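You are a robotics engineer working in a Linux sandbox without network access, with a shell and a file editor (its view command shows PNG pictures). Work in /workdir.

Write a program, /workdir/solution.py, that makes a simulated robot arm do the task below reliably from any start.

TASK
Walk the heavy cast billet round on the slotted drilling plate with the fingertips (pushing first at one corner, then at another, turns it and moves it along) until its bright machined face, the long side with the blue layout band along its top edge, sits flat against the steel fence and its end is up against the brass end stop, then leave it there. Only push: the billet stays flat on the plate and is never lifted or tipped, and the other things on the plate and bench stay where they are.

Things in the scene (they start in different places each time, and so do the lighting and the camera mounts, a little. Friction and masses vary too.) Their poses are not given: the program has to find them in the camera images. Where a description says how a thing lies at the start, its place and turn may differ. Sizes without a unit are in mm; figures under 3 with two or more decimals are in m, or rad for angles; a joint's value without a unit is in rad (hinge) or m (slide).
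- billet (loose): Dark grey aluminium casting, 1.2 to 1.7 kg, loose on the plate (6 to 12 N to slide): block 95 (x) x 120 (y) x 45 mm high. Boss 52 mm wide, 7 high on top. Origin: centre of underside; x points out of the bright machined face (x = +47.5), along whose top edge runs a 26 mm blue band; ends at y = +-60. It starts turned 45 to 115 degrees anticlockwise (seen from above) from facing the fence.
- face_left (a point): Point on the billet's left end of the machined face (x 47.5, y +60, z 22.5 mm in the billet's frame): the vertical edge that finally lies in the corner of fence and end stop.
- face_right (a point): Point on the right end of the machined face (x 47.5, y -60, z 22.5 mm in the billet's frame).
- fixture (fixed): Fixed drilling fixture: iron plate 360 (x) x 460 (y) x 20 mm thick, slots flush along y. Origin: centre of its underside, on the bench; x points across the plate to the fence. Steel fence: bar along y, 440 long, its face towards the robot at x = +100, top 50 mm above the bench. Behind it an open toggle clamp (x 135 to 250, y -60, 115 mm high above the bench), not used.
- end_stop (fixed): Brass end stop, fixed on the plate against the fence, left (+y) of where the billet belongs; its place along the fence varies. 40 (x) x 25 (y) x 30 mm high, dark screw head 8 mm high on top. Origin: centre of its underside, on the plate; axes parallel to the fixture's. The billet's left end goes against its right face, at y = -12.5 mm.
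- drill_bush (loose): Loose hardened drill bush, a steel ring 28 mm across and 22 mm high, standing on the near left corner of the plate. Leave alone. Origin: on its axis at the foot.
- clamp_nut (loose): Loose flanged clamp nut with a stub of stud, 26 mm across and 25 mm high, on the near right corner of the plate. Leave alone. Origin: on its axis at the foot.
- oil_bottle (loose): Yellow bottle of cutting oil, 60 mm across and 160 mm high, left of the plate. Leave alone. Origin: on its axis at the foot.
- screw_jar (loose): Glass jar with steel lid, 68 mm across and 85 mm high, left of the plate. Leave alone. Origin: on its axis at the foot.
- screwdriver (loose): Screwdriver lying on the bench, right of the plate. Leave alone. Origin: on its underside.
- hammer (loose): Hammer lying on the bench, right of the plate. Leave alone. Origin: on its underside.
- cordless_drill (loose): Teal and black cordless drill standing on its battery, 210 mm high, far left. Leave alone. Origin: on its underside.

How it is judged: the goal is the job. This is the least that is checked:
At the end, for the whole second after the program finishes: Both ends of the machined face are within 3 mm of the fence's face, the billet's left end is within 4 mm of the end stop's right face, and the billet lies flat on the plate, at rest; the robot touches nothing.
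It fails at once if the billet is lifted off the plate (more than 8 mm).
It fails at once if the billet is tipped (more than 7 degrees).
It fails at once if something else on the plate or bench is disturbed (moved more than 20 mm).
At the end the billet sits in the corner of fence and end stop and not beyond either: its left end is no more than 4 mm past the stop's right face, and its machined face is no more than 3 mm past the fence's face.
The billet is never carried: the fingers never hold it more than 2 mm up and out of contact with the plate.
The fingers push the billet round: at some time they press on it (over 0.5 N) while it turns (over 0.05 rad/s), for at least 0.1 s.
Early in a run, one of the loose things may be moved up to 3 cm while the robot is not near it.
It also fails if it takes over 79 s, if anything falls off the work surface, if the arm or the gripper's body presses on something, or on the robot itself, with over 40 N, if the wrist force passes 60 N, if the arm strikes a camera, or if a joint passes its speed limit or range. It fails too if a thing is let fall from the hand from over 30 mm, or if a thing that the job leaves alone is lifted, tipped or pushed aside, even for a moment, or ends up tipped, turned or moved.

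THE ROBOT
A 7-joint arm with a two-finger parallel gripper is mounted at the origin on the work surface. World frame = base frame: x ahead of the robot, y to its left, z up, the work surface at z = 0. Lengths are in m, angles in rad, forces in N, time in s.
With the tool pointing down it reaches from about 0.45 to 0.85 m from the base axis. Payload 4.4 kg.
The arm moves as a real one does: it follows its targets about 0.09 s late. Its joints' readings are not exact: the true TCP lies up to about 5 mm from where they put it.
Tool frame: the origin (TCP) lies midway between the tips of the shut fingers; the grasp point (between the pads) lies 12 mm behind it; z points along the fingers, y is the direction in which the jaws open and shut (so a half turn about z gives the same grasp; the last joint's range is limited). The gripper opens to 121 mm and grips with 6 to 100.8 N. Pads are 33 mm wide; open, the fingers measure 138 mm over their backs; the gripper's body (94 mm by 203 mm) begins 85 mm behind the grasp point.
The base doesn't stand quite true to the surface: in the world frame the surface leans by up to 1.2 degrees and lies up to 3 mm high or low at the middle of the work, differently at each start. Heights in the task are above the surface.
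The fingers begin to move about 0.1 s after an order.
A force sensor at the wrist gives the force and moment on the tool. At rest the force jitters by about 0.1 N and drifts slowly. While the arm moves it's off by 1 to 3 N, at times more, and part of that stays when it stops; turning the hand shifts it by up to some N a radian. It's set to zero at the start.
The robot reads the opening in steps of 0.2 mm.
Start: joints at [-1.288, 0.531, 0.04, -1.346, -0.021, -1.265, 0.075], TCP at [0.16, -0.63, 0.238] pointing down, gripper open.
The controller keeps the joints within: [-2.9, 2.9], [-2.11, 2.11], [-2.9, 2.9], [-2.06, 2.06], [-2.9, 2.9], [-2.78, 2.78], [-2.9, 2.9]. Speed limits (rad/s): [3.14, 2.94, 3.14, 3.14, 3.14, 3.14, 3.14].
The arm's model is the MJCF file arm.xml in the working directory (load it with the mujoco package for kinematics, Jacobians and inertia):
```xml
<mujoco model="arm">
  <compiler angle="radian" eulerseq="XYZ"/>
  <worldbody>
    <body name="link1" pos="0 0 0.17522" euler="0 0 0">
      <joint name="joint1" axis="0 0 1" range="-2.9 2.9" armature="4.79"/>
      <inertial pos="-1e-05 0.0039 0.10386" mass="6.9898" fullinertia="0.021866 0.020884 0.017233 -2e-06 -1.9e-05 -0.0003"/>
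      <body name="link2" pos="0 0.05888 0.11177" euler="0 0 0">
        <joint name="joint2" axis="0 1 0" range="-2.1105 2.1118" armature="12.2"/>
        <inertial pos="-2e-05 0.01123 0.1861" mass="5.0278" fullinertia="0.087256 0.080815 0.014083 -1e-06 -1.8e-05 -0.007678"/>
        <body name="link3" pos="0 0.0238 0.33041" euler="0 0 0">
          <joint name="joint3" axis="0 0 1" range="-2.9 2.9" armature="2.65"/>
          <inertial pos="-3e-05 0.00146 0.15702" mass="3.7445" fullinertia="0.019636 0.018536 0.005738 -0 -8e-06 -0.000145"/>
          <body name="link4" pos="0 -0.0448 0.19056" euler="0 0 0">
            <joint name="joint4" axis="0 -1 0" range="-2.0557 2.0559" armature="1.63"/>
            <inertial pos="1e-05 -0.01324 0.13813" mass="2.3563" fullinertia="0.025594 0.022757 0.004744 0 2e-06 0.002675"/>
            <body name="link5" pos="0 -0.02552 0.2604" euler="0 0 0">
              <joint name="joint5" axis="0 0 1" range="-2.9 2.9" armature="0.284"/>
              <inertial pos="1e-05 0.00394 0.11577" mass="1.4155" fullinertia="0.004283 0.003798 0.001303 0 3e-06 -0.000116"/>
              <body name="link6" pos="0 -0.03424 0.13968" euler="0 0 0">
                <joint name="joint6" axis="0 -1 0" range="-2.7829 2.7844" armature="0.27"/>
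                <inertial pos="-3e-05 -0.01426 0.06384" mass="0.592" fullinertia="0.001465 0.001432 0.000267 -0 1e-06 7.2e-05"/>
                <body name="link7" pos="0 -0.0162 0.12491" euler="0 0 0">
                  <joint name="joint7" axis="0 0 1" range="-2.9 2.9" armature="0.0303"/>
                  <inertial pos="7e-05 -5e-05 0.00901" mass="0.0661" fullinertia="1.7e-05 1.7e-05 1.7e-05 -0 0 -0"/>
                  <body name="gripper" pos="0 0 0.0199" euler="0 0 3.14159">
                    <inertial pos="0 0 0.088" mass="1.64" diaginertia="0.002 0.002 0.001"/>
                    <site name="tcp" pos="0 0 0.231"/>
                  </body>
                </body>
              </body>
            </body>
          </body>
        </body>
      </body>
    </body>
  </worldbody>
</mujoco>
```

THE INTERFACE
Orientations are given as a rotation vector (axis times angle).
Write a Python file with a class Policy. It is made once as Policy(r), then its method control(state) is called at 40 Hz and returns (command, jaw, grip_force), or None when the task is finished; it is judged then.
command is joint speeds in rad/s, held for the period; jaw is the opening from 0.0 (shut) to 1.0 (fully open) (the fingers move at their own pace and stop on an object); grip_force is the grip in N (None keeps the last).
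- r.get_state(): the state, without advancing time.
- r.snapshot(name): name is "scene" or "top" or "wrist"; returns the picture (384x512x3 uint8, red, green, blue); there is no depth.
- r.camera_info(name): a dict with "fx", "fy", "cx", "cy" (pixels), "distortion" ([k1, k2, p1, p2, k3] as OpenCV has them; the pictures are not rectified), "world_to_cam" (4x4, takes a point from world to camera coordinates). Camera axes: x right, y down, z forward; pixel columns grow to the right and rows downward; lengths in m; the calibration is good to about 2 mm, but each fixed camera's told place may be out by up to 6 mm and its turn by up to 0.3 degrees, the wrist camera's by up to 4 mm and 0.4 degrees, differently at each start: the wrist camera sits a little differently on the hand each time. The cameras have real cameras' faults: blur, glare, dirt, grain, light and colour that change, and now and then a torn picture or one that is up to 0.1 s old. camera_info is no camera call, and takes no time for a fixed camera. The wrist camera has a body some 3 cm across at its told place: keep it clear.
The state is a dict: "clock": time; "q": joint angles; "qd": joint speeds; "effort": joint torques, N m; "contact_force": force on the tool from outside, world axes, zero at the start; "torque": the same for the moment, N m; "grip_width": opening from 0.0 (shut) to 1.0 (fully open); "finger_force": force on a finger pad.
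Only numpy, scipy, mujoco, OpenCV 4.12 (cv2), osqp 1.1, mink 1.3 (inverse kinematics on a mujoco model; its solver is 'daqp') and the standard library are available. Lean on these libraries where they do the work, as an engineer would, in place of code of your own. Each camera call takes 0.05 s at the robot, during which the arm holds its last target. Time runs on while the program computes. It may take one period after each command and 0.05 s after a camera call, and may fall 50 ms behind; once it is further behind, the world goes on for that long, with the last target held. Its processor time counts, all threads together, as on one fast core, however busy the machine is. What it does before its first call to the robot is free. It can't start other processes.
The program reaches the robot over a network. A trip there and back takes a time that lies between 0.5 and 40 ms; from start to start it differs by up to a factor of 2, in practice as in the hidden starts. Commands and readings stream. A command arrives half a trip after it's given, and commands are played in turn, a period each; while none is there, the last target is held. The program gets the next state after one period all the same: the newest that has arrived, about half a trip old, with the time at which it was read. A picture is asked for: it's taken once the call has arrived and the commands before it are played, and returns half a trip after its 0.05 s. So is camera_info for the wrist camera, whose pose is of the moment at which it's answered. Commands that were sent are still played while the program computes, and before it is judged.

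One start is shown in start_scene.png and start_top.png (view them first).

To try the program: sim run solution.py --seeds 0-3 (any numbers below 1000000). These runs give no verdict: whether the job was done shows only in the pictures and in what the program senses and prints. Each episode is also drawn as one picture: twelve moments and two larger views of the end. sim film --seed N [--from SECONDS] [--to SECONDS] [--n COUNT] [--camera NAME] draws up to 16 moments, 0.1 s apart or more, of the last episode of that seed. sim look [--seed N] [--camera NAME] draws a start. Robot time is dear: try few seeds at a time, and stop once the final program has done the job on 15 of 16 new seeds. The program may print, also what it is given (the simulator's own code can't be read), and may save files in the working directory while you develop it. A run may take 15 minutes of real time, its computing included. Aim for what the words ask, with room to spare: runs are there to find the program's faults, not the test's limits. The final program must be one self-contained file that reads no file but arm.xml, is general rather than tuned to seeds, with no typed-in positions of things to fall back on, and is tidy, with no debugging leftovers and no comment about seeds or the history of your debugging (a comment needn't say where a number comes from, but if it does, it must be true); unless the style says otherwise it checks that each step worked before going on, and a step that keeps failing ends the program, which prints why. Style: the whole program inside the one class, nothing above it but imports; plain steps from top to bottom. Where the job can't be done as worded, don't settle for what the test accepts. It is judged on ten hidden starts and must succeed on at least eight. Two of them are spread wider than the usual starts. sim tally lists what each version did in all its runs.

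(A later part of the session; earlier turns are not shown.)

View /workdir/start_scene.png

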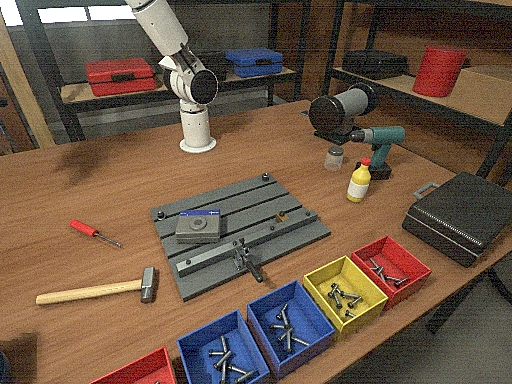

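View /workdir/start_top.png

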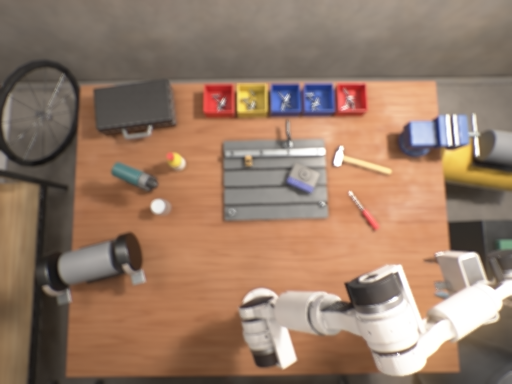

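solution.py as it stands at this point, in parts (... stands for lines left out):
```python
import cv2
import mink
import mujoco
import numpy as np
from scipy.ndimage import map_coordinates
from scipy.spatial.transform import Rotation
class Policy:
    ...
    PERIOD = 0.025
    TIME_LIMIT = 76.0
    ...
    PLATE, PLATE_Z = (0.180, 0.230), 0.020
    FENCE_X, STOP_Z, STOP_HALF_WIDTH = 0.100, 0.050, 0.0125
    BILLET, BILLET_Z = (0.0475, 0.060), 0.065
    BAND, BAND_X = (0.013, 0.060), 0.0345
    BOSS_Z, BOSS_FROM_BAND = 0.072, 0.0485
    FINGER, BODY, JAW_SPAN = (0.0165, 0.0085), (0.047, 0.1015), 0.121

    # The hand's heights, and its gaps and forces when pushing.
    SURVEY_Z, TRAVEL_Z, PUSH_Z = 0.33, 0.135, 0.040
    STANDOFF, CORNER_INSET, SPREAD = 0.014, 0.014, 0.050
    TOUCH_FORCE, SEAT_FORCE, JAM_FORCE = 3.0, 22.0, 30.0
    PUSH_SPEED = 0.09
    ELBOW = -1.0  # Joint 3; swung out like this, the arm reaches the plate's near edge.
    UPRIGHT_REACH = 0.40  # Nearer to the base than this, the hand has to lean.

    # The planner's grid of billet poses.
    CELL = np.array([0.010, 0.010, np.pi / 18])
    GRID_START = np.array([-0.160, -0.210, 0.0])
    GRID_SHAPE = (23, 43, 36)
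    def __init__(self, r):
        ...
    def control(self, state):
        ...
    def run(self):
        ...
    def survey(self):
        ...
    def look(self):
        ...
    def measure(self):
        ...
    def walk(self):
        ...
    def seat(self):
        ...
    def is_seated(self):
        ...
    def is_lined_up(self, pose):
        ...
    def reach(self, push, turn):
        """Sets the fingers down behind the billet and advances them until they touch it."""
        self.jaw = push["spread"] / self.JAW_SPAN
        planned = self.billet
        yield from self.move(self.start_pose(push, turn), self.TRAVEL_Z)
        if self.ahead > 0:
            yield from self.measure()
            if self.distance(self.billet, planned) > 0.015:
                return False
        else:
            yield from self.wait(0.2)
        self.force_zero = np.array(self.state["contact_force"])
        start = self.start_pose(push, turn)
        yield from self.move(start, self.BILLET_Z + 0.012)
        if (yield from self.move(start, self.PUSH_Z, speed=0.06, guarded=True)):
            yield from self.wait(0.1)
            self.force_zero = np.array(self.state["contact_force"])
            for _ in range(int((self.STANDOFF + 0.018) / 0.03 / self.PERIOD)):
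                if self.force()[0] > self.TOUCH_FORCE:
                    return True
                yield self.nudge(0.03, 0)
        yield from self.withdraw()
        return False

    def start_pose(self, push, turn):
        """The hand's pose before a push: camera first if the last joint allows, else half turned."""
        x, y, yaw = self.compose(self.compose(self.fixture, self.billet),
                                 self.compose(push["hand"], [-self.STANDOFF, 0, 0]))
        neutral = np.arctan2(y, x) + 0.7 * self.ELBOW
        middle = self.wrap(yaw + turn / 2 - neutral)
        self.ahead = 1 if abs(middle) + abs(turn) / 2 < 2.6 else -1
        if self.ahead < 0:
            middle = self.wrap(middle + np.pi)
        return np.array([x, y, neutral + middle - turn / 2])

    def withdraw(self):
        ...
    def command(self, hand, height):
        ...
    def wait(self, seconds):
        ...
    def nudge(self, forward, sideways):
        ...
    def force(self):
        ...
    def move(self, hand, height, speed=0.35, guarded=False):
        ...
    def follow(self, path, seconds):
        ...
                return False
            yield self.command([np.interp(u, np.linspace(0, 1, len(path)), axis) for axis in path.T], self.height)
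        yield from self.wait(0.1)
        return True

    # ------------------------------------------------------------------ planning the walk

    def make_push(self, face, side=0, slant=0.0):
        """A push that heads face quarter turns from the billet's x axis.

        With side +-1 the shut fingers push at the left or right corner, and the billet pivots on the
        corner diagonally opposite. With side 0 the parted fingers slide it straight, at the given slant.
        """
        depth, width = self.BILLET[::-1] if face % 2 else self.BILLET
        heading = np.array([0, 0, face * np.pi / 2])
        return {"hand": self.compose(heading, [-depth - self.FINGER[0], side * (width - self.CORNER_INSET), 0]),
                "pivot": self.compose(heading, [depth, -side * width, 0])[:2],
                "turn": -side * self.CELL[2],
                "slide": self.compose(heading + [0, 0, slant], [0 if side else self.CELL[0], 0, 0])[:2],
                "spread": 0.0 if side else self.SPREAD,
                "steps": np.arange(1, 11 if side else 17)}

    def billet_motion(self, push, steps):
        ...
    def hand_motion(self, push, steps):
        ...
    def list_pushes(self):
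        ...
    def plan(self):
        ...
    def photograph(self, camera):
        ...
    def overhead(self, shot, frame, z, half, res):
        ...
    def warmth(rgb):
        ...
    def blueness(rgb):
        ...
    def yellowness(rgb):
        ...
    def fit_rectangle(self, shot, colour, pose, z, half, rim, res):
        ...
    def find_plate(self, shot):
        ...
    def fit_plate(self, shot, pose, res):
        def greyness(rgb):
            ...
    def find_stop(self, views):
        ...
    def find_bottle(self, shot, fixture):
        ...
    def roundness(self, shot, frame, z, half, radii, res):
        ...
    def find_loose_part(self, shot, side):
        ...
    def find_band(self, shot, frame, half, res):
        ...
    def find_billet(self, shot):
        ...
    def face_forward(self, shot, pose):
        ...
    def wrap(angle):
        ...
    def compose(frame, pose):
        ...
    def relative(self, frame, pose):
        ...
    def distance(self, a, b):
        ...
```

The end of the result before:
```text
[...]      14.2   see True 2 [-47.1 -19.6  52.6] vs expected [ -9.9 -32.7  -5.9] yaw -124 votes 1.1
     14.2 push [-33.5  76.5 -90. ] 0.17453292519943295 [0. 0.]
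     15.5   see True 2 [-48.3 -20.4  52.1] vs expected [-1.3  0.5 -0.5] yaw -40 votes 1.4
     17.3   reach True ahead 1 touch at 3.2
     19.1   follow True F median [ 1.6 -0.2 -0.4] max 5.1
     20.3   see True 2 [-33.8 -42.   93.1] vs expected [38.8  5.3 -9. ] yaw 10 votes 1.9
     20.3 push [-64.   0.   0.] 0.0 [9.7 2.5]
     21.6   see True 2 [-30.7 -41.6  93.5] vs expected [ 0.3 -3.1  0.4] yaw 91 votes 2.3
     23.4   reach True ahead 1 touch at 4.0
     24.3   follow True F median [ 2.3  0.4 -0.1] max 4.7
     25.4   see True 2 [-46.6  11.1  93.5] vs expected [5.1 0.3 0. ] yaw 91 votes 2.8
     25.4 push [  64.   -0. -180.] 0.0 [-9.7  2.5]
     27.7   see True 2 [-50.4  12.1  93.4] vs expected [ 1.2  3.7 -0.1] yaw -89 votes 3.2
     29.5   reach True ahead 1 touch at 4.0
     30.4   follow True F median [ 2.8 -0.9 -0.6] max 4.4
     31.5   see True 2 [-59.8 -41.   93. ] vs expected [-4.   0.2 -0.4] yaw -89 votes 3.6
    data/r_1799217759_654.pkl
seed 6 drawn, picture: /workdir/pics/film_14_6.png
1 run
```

```bash
cd /workdir; cat > dev/plot.py <<'EOF'
import pickle,glob,sys,numpy as np,cv2
f=sys.argv[1] if len(sys.argv)>1 and sys.argv[1]!='-' else sorted(glob.glob('data/r_*'))[-1]
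L=pickle.load(open(f,'rb'))['log']
t0,t1=(float(sys.argv[2]),float(sys.argv[3])) if len(sys.argv)>3 else (0,L[-1,0])
S=float(sys.argv[4]) if len(sys.argv)>4 else 10
L=L[(L[:,0]>=t0)&(L[:,0]<=t1)]
W,H=1600,600; im=np.full((H,W,3),255,'u1'); X=(L[:,0]-t0)/(t1-t0)*W
for v in np.linspace(-S,S,11):
    y=int(H/2-v/S*H/2); cv2.line(im,(0,y),(W,y),(220,220,220)); cv2.putText(im,'%g'%v,(2,y),0,.4,0)
for t in range(int(t0),int(t1)+1):
    x=int((t-t0)/(t1-t0)*W); cv2.line(im,(x,0),(x,H),(230,230,230)); cv2.putText(im,str(t),(x,H-4),0,.4,0)
for Y,c in ((L[:,5]/S,(0,0,255)),(L[:,6]/S,(0,160,0)),(L[:,7]/S,(255,0,0)),(L[:,4]*5-1,(0,0,0))):
    cv2.polylines(im,[np.c_[X,H/2-Y*H/2].astype('i4')],False,c)
cv2.imwrite('m.png',im)
EOF
python dev/plot.py - 3 32 8; sim film --seed 6 --from 10.6 --to 12.9 --n 12 --camera scene;  sim film --seed 6 --from 17.2 --to 19.2 --n 12 --camera wrist
```

View /workdir/m.png

```text
picture: /workdir/pics/part_0_6.png
picture: /workdir/pics/part_1_6.png
```

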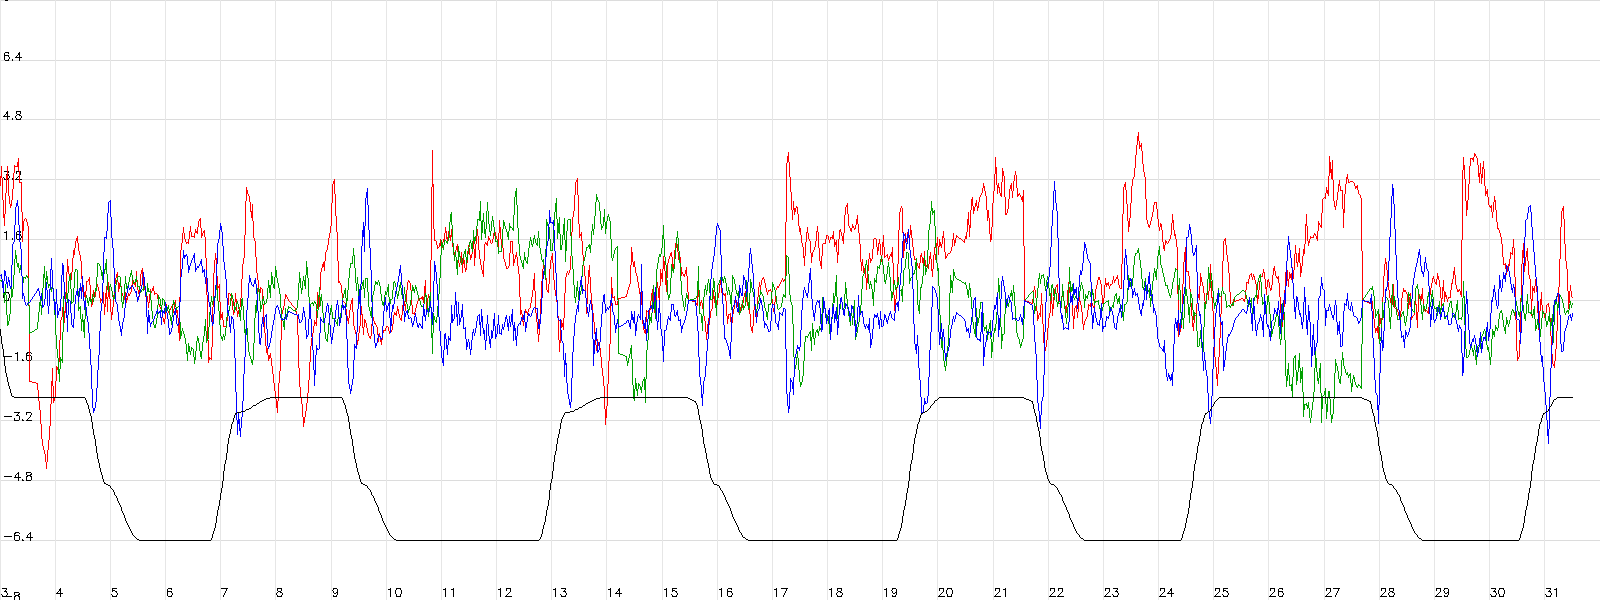

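View /workdir/pics/part_1_6.png

View /workdir/pics/part_0_6.png

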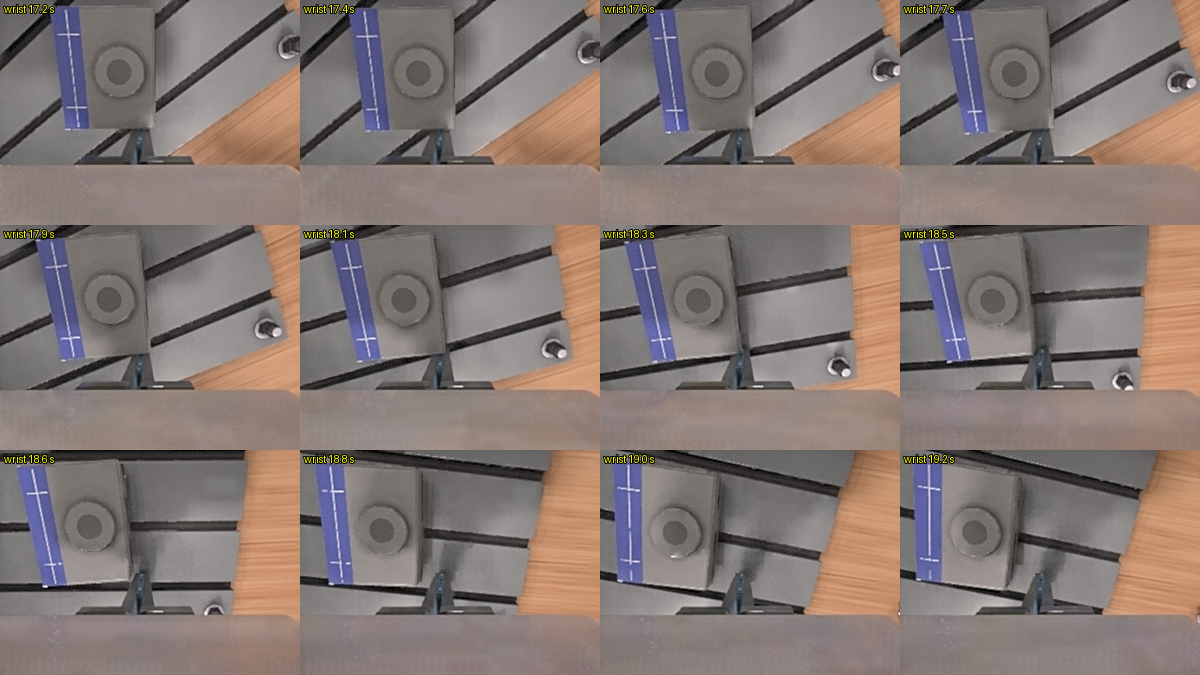

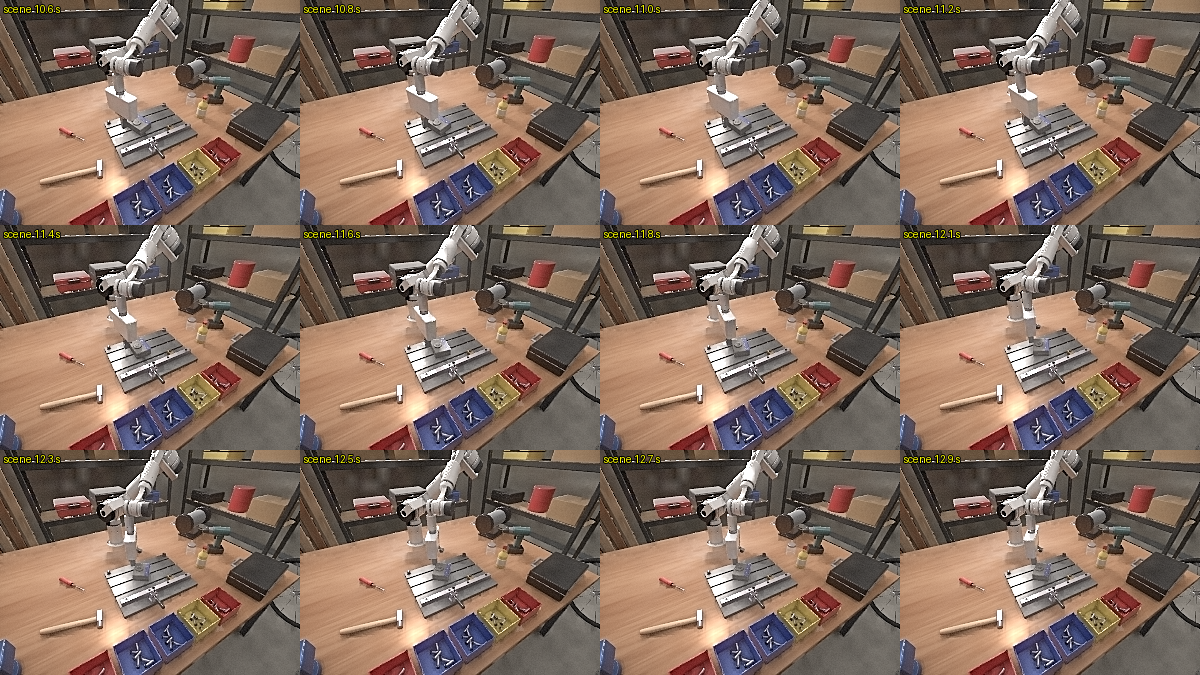

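```bash
cd /workdir; python - <<'EOF'
s=open('solution.py').read()
a=s.index('        if (yield from self.move(start, self.PUSH_Z, speed=0.06, guarded=True)):'); b=s.index('    def start_pose')
s=s[:a]+'''        if not (yield from self.move(start, self.PUSH_Z, speed=0.06, guarded=True)):
            yield from self.withdraw()
            return False
        yield from self.move(self.compose(start, [self.ahead * self.STANDOFF, 0, 0]), self.PUSH_Z, speed=0.04)
        return True

'''+s[b:]
s=s.replace('def make_push(self, face, side=0, slant=0.0):','def make_push(self, face, side=0, slant=0.0, radius=0.06):')
s=s.replace('[depth, -side * width, 0]','[0, -side * radius, 0]').replace('"spread": 0.0 if side else self.SPREAD','"spread": self.SPREAD')
s=s.replace('0.014, 0.014, 0.050','0.014, 0.034, 0.040')
open('solution.py','w').write(s)
EOF
cat > dev/exp1.py <<'EOF'
class Policy(Logged):
    def run(self):
        yield from self.survey(); yield from self.look()
        for kind,R in ((0,.08),(1,.08),(0,.06),(1,.06),(0,.045),(1,.045),(0,.03)):
            best=None
            for p in [self.make_push(f,s,0,R) for f in (kind,kind+2) for s in (1,-1)]:
                n=6
                path=self.compose(self.billet,self.billet_motion(p,np.arange(n+1)))
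                h=self.compose(path,p['hand'])
                if h[:,0].max()>0.04 or path[1:,0].max()>0.005 or np.abs(h[:,1]).max()>0.17 or path[-1,0]<-0.11: continue
                c=np.hypot(*(path[-1,:2]-[-0.05,-0.02])*[1.5,1])
                if best is None or c<best[0]: best=c,p
            if best is None: continue
            p=best[1]; self.say('push',kind,R,self.mm(p['hand']),np.sign(p['turn']))
            self.choose_push=lambda: (p,6)
            yield from self.walk()
        # square up and probe the fence
        face=round(-self.billet[2]/(np.pi/2))%4
        p=self.make_push(face)
        yield from self.reach(p,0)
        a=self.relative(self.fixture,self.hand); d=-p['hand'][0]*np.cos(p['hand'][2])-p['hand'][1]*np.sin(p['hand'][2])-0.0165
        goal=self.compose(self.fixture,[0.1-2*d-0.0165-0.012,-0.04,0 if self.ahead>0 else np.pi]); goal[2]=self.hand[2]+self.wrap(goal[2]-self.hand[2])
        yield from self.follow(np.linspace(self.hand,goal,10),2.0)
        self.say('probe')
        for i in range(200):
            if self.force()[0]>15: break
            yield self.nudge(0.006,0)
        self.say('stall',self.mm(self.relative(self.fixture,self.hand)),2*d)
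        yield from self.wait(0.6)
        yield from self.withdraw()
EOF
cat solution.py dev/hook.py dev/exp1.py > dev/run.py; sim run dev/run.py --seeds 6,2
```

```text
seed 6: ran (32.38 s)
  peaks (forces smoothed over 0.04 s; joint_speed as a share of its limit): {'wrist_N': 37.95, 'joint_speed': 0.86}
  printed:
      2.4 fixture [569.3 -10.4  -2.1] stop 88 loose [-160.  216. -154. -204.] bottle [ 44. 372.]
      3.5   see True 2 [-33.2 -63.  114.8] vs expected [  34.     1.7 -179.6] yaw -2 votes 0.3
      3.5 push 0 0.08 [-64.  26.   0.] -1.0
      5.9   reach True ahead -1 touch at 0.0
      7.7   follow True F median [ 2.6  1.3 -1.7] max 4.7
      9.2   see True 2 [-26.3  19.1  54.8] vs expected [1.8 1.7 0. ] yaw -127 votes 0.8
      9.2 push 1 0.08 [-13.5 -76.5  90. ] -1.0
     11.8   reach True ahead -1 touch at -0.0
     13.6   follow True F median [ 3.1  0.7 -2.1] max 8.2
     15.2   see True 2 [-61.5  92.   -4.8] vs expected [-1.6  0.2  0.4] yaw -97 votes 1.3
     15.2 push 0 0.06 [-64.  26.   0.] -1.0
     16.5   see True 2 [-60.9  89.5  -4.8] vs expected [ 0.8 -2.5  0. ] yaw -7 votes 1.8
     18.0   reach True ahead 1 touch at 0.0
     19.5   follow True F median [ 1.9 -0.6  1. ] max 7.1
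     20.7   see True 2 [-10.   55.1 -64.6] vs expected [0.8 1.5 0.2] yaw -67 votes 2.2
     20.7 push 0 0.045 [  64.  -26. -180.] -1.0
     23.1   reach True ahead -1 touch at 0.0
     24.5   follow True F median [ 2.3  1.  -1.2] max 8.4
     26.1   see True 2 [ -10.6  109.1 -118.1] vs expected [-5.  -8.7  6.6] yaw -127 votes 2.5
     27.5   see True 2 [ -10.8  106.2 -118.1] vs expected [ 2.6  1.2 -0.1] yaw -30 votes 2.9
     28.9   reach True ahead 1 touch at -0.0
     29.2   follow False F median [ 6.4 -1.6 -4.5] max 26.1
     29.2 probe
     29.2 stall [-74.7 120.2 -24.7] 0.12
     31.0   see True 2 [  -8.4   95.3 -109.2] vs expected [8.5 7.3 9. ] yaw -27 votes 3.4
    data/r_1799217872_654.pkl
seed 2: ran (52.23 s, 0.05 s of it while the program computed)
  peaks (forces smoothed over 0.04 s; joint_speed as a share of its limit): {'wrist_N': 18.25, 'joint_speed': 0.85}
  printed:
      2.4 fixture [537.4 -19.6  -7.4] stop 94 loose [-145.   202.5 -121.  -187.5] bottle [ 12. 448.]
      3.6   see True 2 [ -22.4   -0.8 -146. ] vs expected [-34.   -8.4   2.5] yaw -7 votes 0.4
      3.6 push 0 0.08 [-64. -26.   0.] 1.0
      5.5   see True 2 [ -18.3    5.6 -146. ] vs expected [-7. -3.  0.] yaw -153 votes 0.7
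      6.9   reach True ahead 1 touch at 0.0
      8.7   follow True F median [ 2.4 -0.8  1.9] max 5.9
      9.9   see True 2 [-54.3 -63.3 -86.5] vs expected [-3.1 -0.7 -0.5] yaw -93 votes 1.2
      9.9 push 0 0.06 [  64.  -26. -180.] -1.0
     12.2   see True 2 [-49.7 -69.7 -86.3] vs expected [6.6 4.2 0.2] yaw 86 votes 1.7
     13.7   reach True ahead 1 touch at 0.0
     15.2   follow True F median [ 2.4  0.  -2.2] max 5.1
     16.4   see True 2 [ -25.5  -19.6 -146.4] vs expected [ 4.   1.8 -0.2] yaw 26 votes 2.2
     16.4 push 1 0.06 [-13.5  76.5 -90. ] 1.0
     19.1   reach True ahead -1 touch at 0.0
     20.6   follow True F median [ 2.7  0.2 -3. ] max 5.5
     22.2   see True 2 [-81.    6.9 -86.8] vs expected [ 0.1 -1.8 -0.4] yaw -4 votes 2.6
     22.2 push 0 0.045 [-64. -26.   0.] 1.0
     23.5   see True 2 [-80.5  12.5 -86.7] vs expected [-5.5  0.7  0.1] yaw -94 votes 3.0
     25.0   reach True ahead 1 touch at 0.0
     26.4   follow True F median [ 2.  -0.5  1.5] max 4.7
     27.6   see True 2 [-58.9 -25.9 -27.6] vs expected [-2.4 -2.  -0.9] yaw -34 votes 3.4
     27.6 push 1 0.045 [ 13.5 -76.5  90. ] 1.0
     30.2   reach True ahead -1 touch at 0.0
     31.7   follow True F median [ 3.1 -0.2 -1.9] max 6.0
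     33.2   see True 2 [-58.8  25.   28.1] vs expected [ 4.8  3.9 -4.4] yaw -65 votes 3.8
     33.2 push 0 0.03 [  64.   26. -180.] 1.0
     34.6   see True 2 [-53.8  27.8  28. ] vs expected [ 5.8  0.1 -0.1] yaw -159 votes 4.3
     36.1   reach True ahead 1 touch at 0.0
     37.4   follow True F median [ 1.8 -0.8  1.4] max 4.4
     38.6   see True 2 [-76.6  -2.   79.7] vs expected [-4.6  6.7 -8.3] yaw -99 votes 4.6
     39.8   see True 2 [-78.3  -7.1  79.7] vs expected [-5.3  0.7  0. ] yaw -18 votes 5.0
     41.3   reach True ahead 1 touch at -0.0
     43.3   follow True F median [ 3.7 -0.7 -4. ] max 6.9
     43.3 probe
     46.2 stall [-31.1 -40.    0. ] 0.12
     48.3   see False 4 [-78.3  -7.1  79.7] vs expected [0. 0. 0.] yaw -7 votes 5.0
     49.1   see False 4 [-78.3  -7.1  79.7] vs expected [0. 0. 0.] yaw -7 votes 5.0
     49.9   see False 4 [-78.3  -7.1  79.7] vs expected [0. 0. 0.] yaw -7 votes 5.0
     50.7   see False 4 [-78.3  -7.1  79.7] vs expected [0. 0. 0.] yaw -7 votes 5.0
    Traceback (most recent call last):
      File "/workdir/dev/run.py", line 478, in control
        try: c=super().control(st)
               ~~~~~~~~~~~~~~~^^^^
      File "/workdir/dev/run.py", line 66, in control
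        return next(self.steps, None)
      File "/workdir/dev/run.py", line 531, in run
        yield from self.withdraw()
      File "/workdir/dev/run.py", line 193, in withdraw
        yield from self.look()
      File "/workdir/dev/run.py", line 119, in look
        raise RuntimeError("the wrist camera does not show the billet")
    RuntimeError: the wrist camera does not show the billet
    
    data/r_1799217891_985.pkl
seed 2 drawn, picture: /workdir/pics/film_16_2.png
seed 6 drawn, picture: /workdir/pics/film_16_6.png
2 run
```

```bash
cd /workdir; python - <<'EOF'
import pickle,numpy as np,mujoco
np.set_printoptions(precision=2,suppress=True,linewidth=150)
m=mujoco.MjModel.from_xml_path('arm.xml'); d=mujoco.MjData(m)
def fk(q):
    d.qpos[:]=q; mujoco.mj_kinematics(m,d); return d.site_xpos[0].copy()
for f,t0,t1 in (('data/r_1799217891_985.pkl',45.6,47.1),('data/r_1799217872_654.pkl',28.8,29.8)):
  L=pickle.load(open(f,'rb'))['log']
  for r in L[(L[:,0]>t0)&(L[:,0]<t1)]:
    print('%.3f'%r[0],r[1:3]*1e3,fk(r[8:15])*1e3,r[5:8])
  err=[np.linalg.norm(fk(r[15:22])-r[[1,2,4]]) for r in L]; print('max ik err',max(err),L[np.argmax(err),0],'q range',L[:,8:15].min(0),L[:,8:15].max(0))
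EOF
```

View /workdir/pics/film_16_2.png

```text
45.608 [497.83 -54.83] [496.75 -54.68  40.02] [ 5.29  0.11 -0.65]
45.633 [497.98 -54.85] [496.77 -54.68  40.04] [ 5.9  -0.   -1.27]
45.658 [498.12 -54.87] [496.77 -54.66  40.04] [ 6.24 -0.04 -1.62]
45.683 [498.27 -54.89] [496.76 -54.73  40.01] [ 6.53  0.17 -1.67]
45.708 [498.42 -54.91] [496.78 -54.7   40.03] [ 7.02  0.17 -1.96]
45.733 [498.57 -54.93] [496.78 -54.75  40.06] [ 7.31  0.21 -2.07]
45.758 [498.72 -54.94] [496.79 -54.75  40.04] [ 7.73  0.02 -2.49]
45.783 [498.87 -54.96] [496.78 -54.79  40.04] [ 8.2   0.18 -2.75]
45.808 [499.02 -54.98] [496.78 -54.8   40.04] [ 8.56 -0.13 -2.9 ]
45.833 [499.17 -55.  ] [496.79 -54.85  40.04] [ 8.99 -0.03 -3.18]
45.858 [499.31 -55.02] [496.82 -54.8   40.05] [ 9.36 -0.04 -3.48]
45.883 [499.46 -55.04] [496.78 -54.8   40.04] [ 9.92  0.04 -3.82]
45.908 [499.61 -55.06] [496.81 -54.84  40.06] [10.21  0.21 -3.97]
45.933 [499.76 -55.08] [496.77 -54.84  40.03] [10.58 -0.06 -4.35]
45.958 [499.91 -55.1 ] [496.77 -54.85  40.01] [10.94 -0.07 -4.6 ]
45.983 [500.06 -55.12] [496.78 -54.81  40.05] [11.36  0.08 -4.94]
46.008 [500.21 -55.14] [496.78 -54.85  40.03] [11.58  0.13 -5.12]
46.033 [500.36 -55.16] [496.82 -54.82  40.06] [12.04  0.24 -5.38]
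46.058 [500.5  -55.18] [496.75 -54.92  40.05] [12.38  0.16 -5.66]
46.083 [500.65 -55.2 ] [496.8  -54.93  40.05] [12.71  0.23 -5.92]
46.108 [500.8  -55.22] [496.82 -54.9   40.05] [13.19  0.29 -6.25]
46.133 [500.95 -55.23] [496.81 -54.91  40.05] [13.61  0.18 -6.49]
46.158 [501.1  -55.25] [496.84 -54.93  40.08] [13.92  0.34 -6.83]
46.183 [501.25 -55.27] [496.79 -54.91  40.03] [14.29  0.14 -7.1 ]
46.208 [501.4  -55.29] [496.8  -54.93  40.06] [14.63  0.07 -7.33]
46.233 [501.4  -55.29] [496.83 -54.96  40.04] [15.12  0.22 -7.41]
46.258 [501.4  -55.29] [496.83 -55.01  40.07] [15.48  0.31 -7.92]
46.283 [501.4  -55.29] [496.78 -55.04  40.07] [15.74  0.2  -7.97]
46.308 [501.4  -55.29] [496.81 -55.02  40.07] [15.84  0.04 -8.28]
46.333 [501.4  -55.29] [496.83 -55.01  40.07] [16.02  0.05 -8.47]
46.358 [501.4  -55.29] [496.79 -55.03  40.06] [15.82 -0.01 -8.47]
46.383 [501.4  -55.29] [496.79 -55.04  40.04] [15.81 -0.06 -8.34]
46.408 [501.4  -55.29] [496.79 -54.97  40.03] [15.79 -0.09 -8.35]
46.433 [501.4  -55.29] [496.81 -55.03  40.06] [15.91  0.09 -8.27]
46.458 [501.4  -55.29] [496.79 -55.06  40.05] [15.83  0.06 -8.35]
46.483 [501.4  -55.29] [496.82 -55.03  40.07] [15.85 -0.07 -8.23]
46.508 [501.4  -55.29] [496.78 -55.02  40.02] [15.97 -0.1  -8.26]
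46.533 [501.4  -55.29] [496.8  -55.    40.06] [15.72  0.06 -8.27]
46.558 [501.4  -55.29] [496.79 -55.05  40.06] [15.84  0.03 -8.27]
46.583 [501.4  -55.29] [496.78 -55.03  40.05] [15.86 -0.04 -8.3 ]
46.608 [501.4  -55.29] [496.8  -54.99  40.01] [15.87  0.01 -8.27]
46.633 [501.4  -55.29] [496.8  -55.01  40.03] [15.84  0.07 -8.25]
46.658 [501.4  -55.29] [496.81 -55.    40.05] [15.76 -0.1  -8.34]
46.683 [501.4  -55.29] [496.82 -55.02  40.07] [15.83 -0.09 -8.36]
46.708 [501.4  -55.29] [496.82 -55.02  40.08] [15.83 -0.06 -8.38]
46.733 [501.4  -55.29] [496.86 -55.03  40.09] [15.78 -0.12 -8.29]
46.758 [501.4  -55.29] [496.79 -55.01  40.06] [15.87 -0.1  -8.32]
46.783 [501.4  -55.29] [496.79 -55.02  40.04] [15.86 -0.06 -8.26]
46.808 [501.4  -55.29] [496.85 -55.04  40.07] [15.82 -0.05 -8.3 ]
46.833 [500.67 -55.2 ] [496.86 -55.01  40.07] [15.86  0.   -8.26]
46.858 [498.95 -54.98] [496.84 -55.    40.04] [15.75 -0.01 -8.3 ]
46.883 [496.9  -54.71] [496.78 -55.01  40.04] [15.87 -0.01 -8.22]
46.908 [495.18 -54.48] [496.79 -55.02  40.05] [12.73 -0.65 -8.59]
46.933 [494.45 -54.39] [496.77 -55.07  40.  ] [ 8.06 -1.81 -8.59]
46.958 [494.45 -54.39] [496.71 -55.16  39.94] [ 4.4  -1.8  -4.57]
46.983 [494.45 -54.39] [496.64 -55.32  39.91] [ 0.77 -1.14  0.72]
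47.008 [494.45 -54.39] [496.48 -55.51  39.99] [-0.61 -0.    0.61]
47.033 [494.45 -54.39] [496.26 -55.68  40.3 ] [-0.12  0.31  1.19]
47.058 [494.45 -54.39] [495.85 -55.58  40.96] [ 0.16 -0.83  1.65]
47.083 [494.45 -54.39] [495.54 -55.76  42.27] [-1.01 -0.47  2.08]
max ik err 0.00031916864635121896 0.0 q range [-1.29  0.38 -1.01 -2.01 -0.02 -1.43 -2.63] [ 0.91  1.05  0.04 -1.31  0.98 -0.87  2.33]
28.825 [494.94 135.54] [490.17 139.11  40.47] [-0.05  0.11 -0.28]
28.850 [495.7 135.1] [491.61 138.45  40.57] [-0.31  0.03 -0.11]
28.875 [496.19 134.81] [492.95 137.68  40.57] [-0.27 -0.05  0.32]
28.900 [496.37 134.7 ] [494.26 136.91  40.57] [-0.25 -0.23 -0.08]
28.925 [496.4  134.44] [495.38 136.17  40.57] [ 0.07 -0.06  0.7 ]
28.950 [496.46 133.92] [496.19 135.52  40.5 ] [-0.24 -0.3   0.42]
28.975 [496.56 133.13] [496.59 135.02  40.44] [ 3.65 -0.15 -2.95]
29.000 [496.69 132.09] [496.52 134.87  40.34] [ 2.97 -1.23 -1.86]
29.025 [496.86 130.78] [496.51 134.77  40.27] [ 4.07 -1.78 -3.17]
29.050 [497.05 129.21] [496.44 134.51  40.21] [ 4.96 -1.13 -3.29]
29.075 [497.28 127.37] [496.4  134.13  40.21] [ 6.41 -1.52 -4.54]
29.100 [497.54 125.28] [496.37 133.55  40.22] [ 8.02 -1.6  -6.08]
29.125 [497.84 122.92] [496.29 132.9   40.23] [10.03 -1.92 -9.21]
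29.150 [498.17 120.3 ] [496.1  131.98  40.24] [ 12.53  -2.73 -11.48]
29.175 [498.5  117.68] [495.84 130.86  40.24] [ 14.35  -3.18 -13.75]
29.200 [498.82 115.07] [495.4  129.37  40.21] [ 17.41  -3.07 -14.87]
29.225 [499.15 112.45] [495.   127.62  40.26] [ 19.53  -2.08 -17.2 ]
29.250 [499.15 112.45] [494.53 125.56  40.28] [ 22.97  -0.91 -20.16]
29.275 [499.15 112.45] [493.95 123.45  40.26] [ 25.57  -0.24 -22.36]
29.300 [499.15 112.45] [493.39 121.24  40.3 ] [ 27.74   0.73 -23.82]
29.325 [499.15 112.45] [492.86 119.24  40.27] [ 27.33   2.54 -24.19]
29.350 [499.15 112.45] [492.53 117.7   40.35] [ 28.02   2.95 -25.27]
29.375 [499.15 112.45] [492.25 116.75  40.31] [ 27.98   3.18 -26.21]
29.400 [499.15 112.45] [492.17 116.41  40.31] [ 28.24   2.47 -26.22]
29.425 [499.15 112.45] [492.18 116.35  40.33] [ 28.01   1.76 -25.84]
29.450 [499.15 112.45] [492.18 116.38  40.3 ] [ 27.38   2.28 -25.6 ]
29.475 [499.15 112.45] [492.2  116.33  40.31] [ 27.27   2.23 -25.31]
29.500 [499.15 112.45] [492.21 116.31  40.31] [ 27.13   2.4  -25.23]
29.525 [499.15 112.45] [492.18 116.3   40.32] [ 27.     2.37 -25.19]
29.550 [499.15 112.45] [492.16 116.29  40.31] [ 26.97   2.35 -25.06]
29.575 [499.15 112.45] [492.18 116.36  40.3 ] [ 26.78   2.19 -25.07]
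29.600 [499.15 112.45] [492.2  116.29  40.31] [ 26.67   2.32 -25.05]
29.625 [499.15 112.45] [492.17 116.31  40.29] [ 26.74   2.32 -24.99]
29.650 [499.15 112.45] [492.21 116.29  40.32] [ 26.72   2.34 -24.98]
29.675 [499.15 112.45] [492.17 116.28  40.3 ] [ 26.72   2.4  -24.98]
29.700 [499.15 112.45] [492.19 116.36  40.3 ] [ 26.77   2.39 -25.  ]
29.725 [499.15 112.45] [492.21 116.31  40.3 ] [ 26.7    2.38 -25.02]
29.750 [499.15 112.45] [492.18 116.34  40.31] [ 26.51   2.29 -25.02]
29.775 [499.15 112.45] [492.22 116.31  40.32] [ 26.65   2.49 -24.96]
max ik err 0.0003171143591795412 0.0 q range [-1.29  0.43 -1.   -1.88 -0.02 -1.46 -0.61] [ 0.98  1.08  0.04 -1.31  0.97 -0.93  1.95]
```

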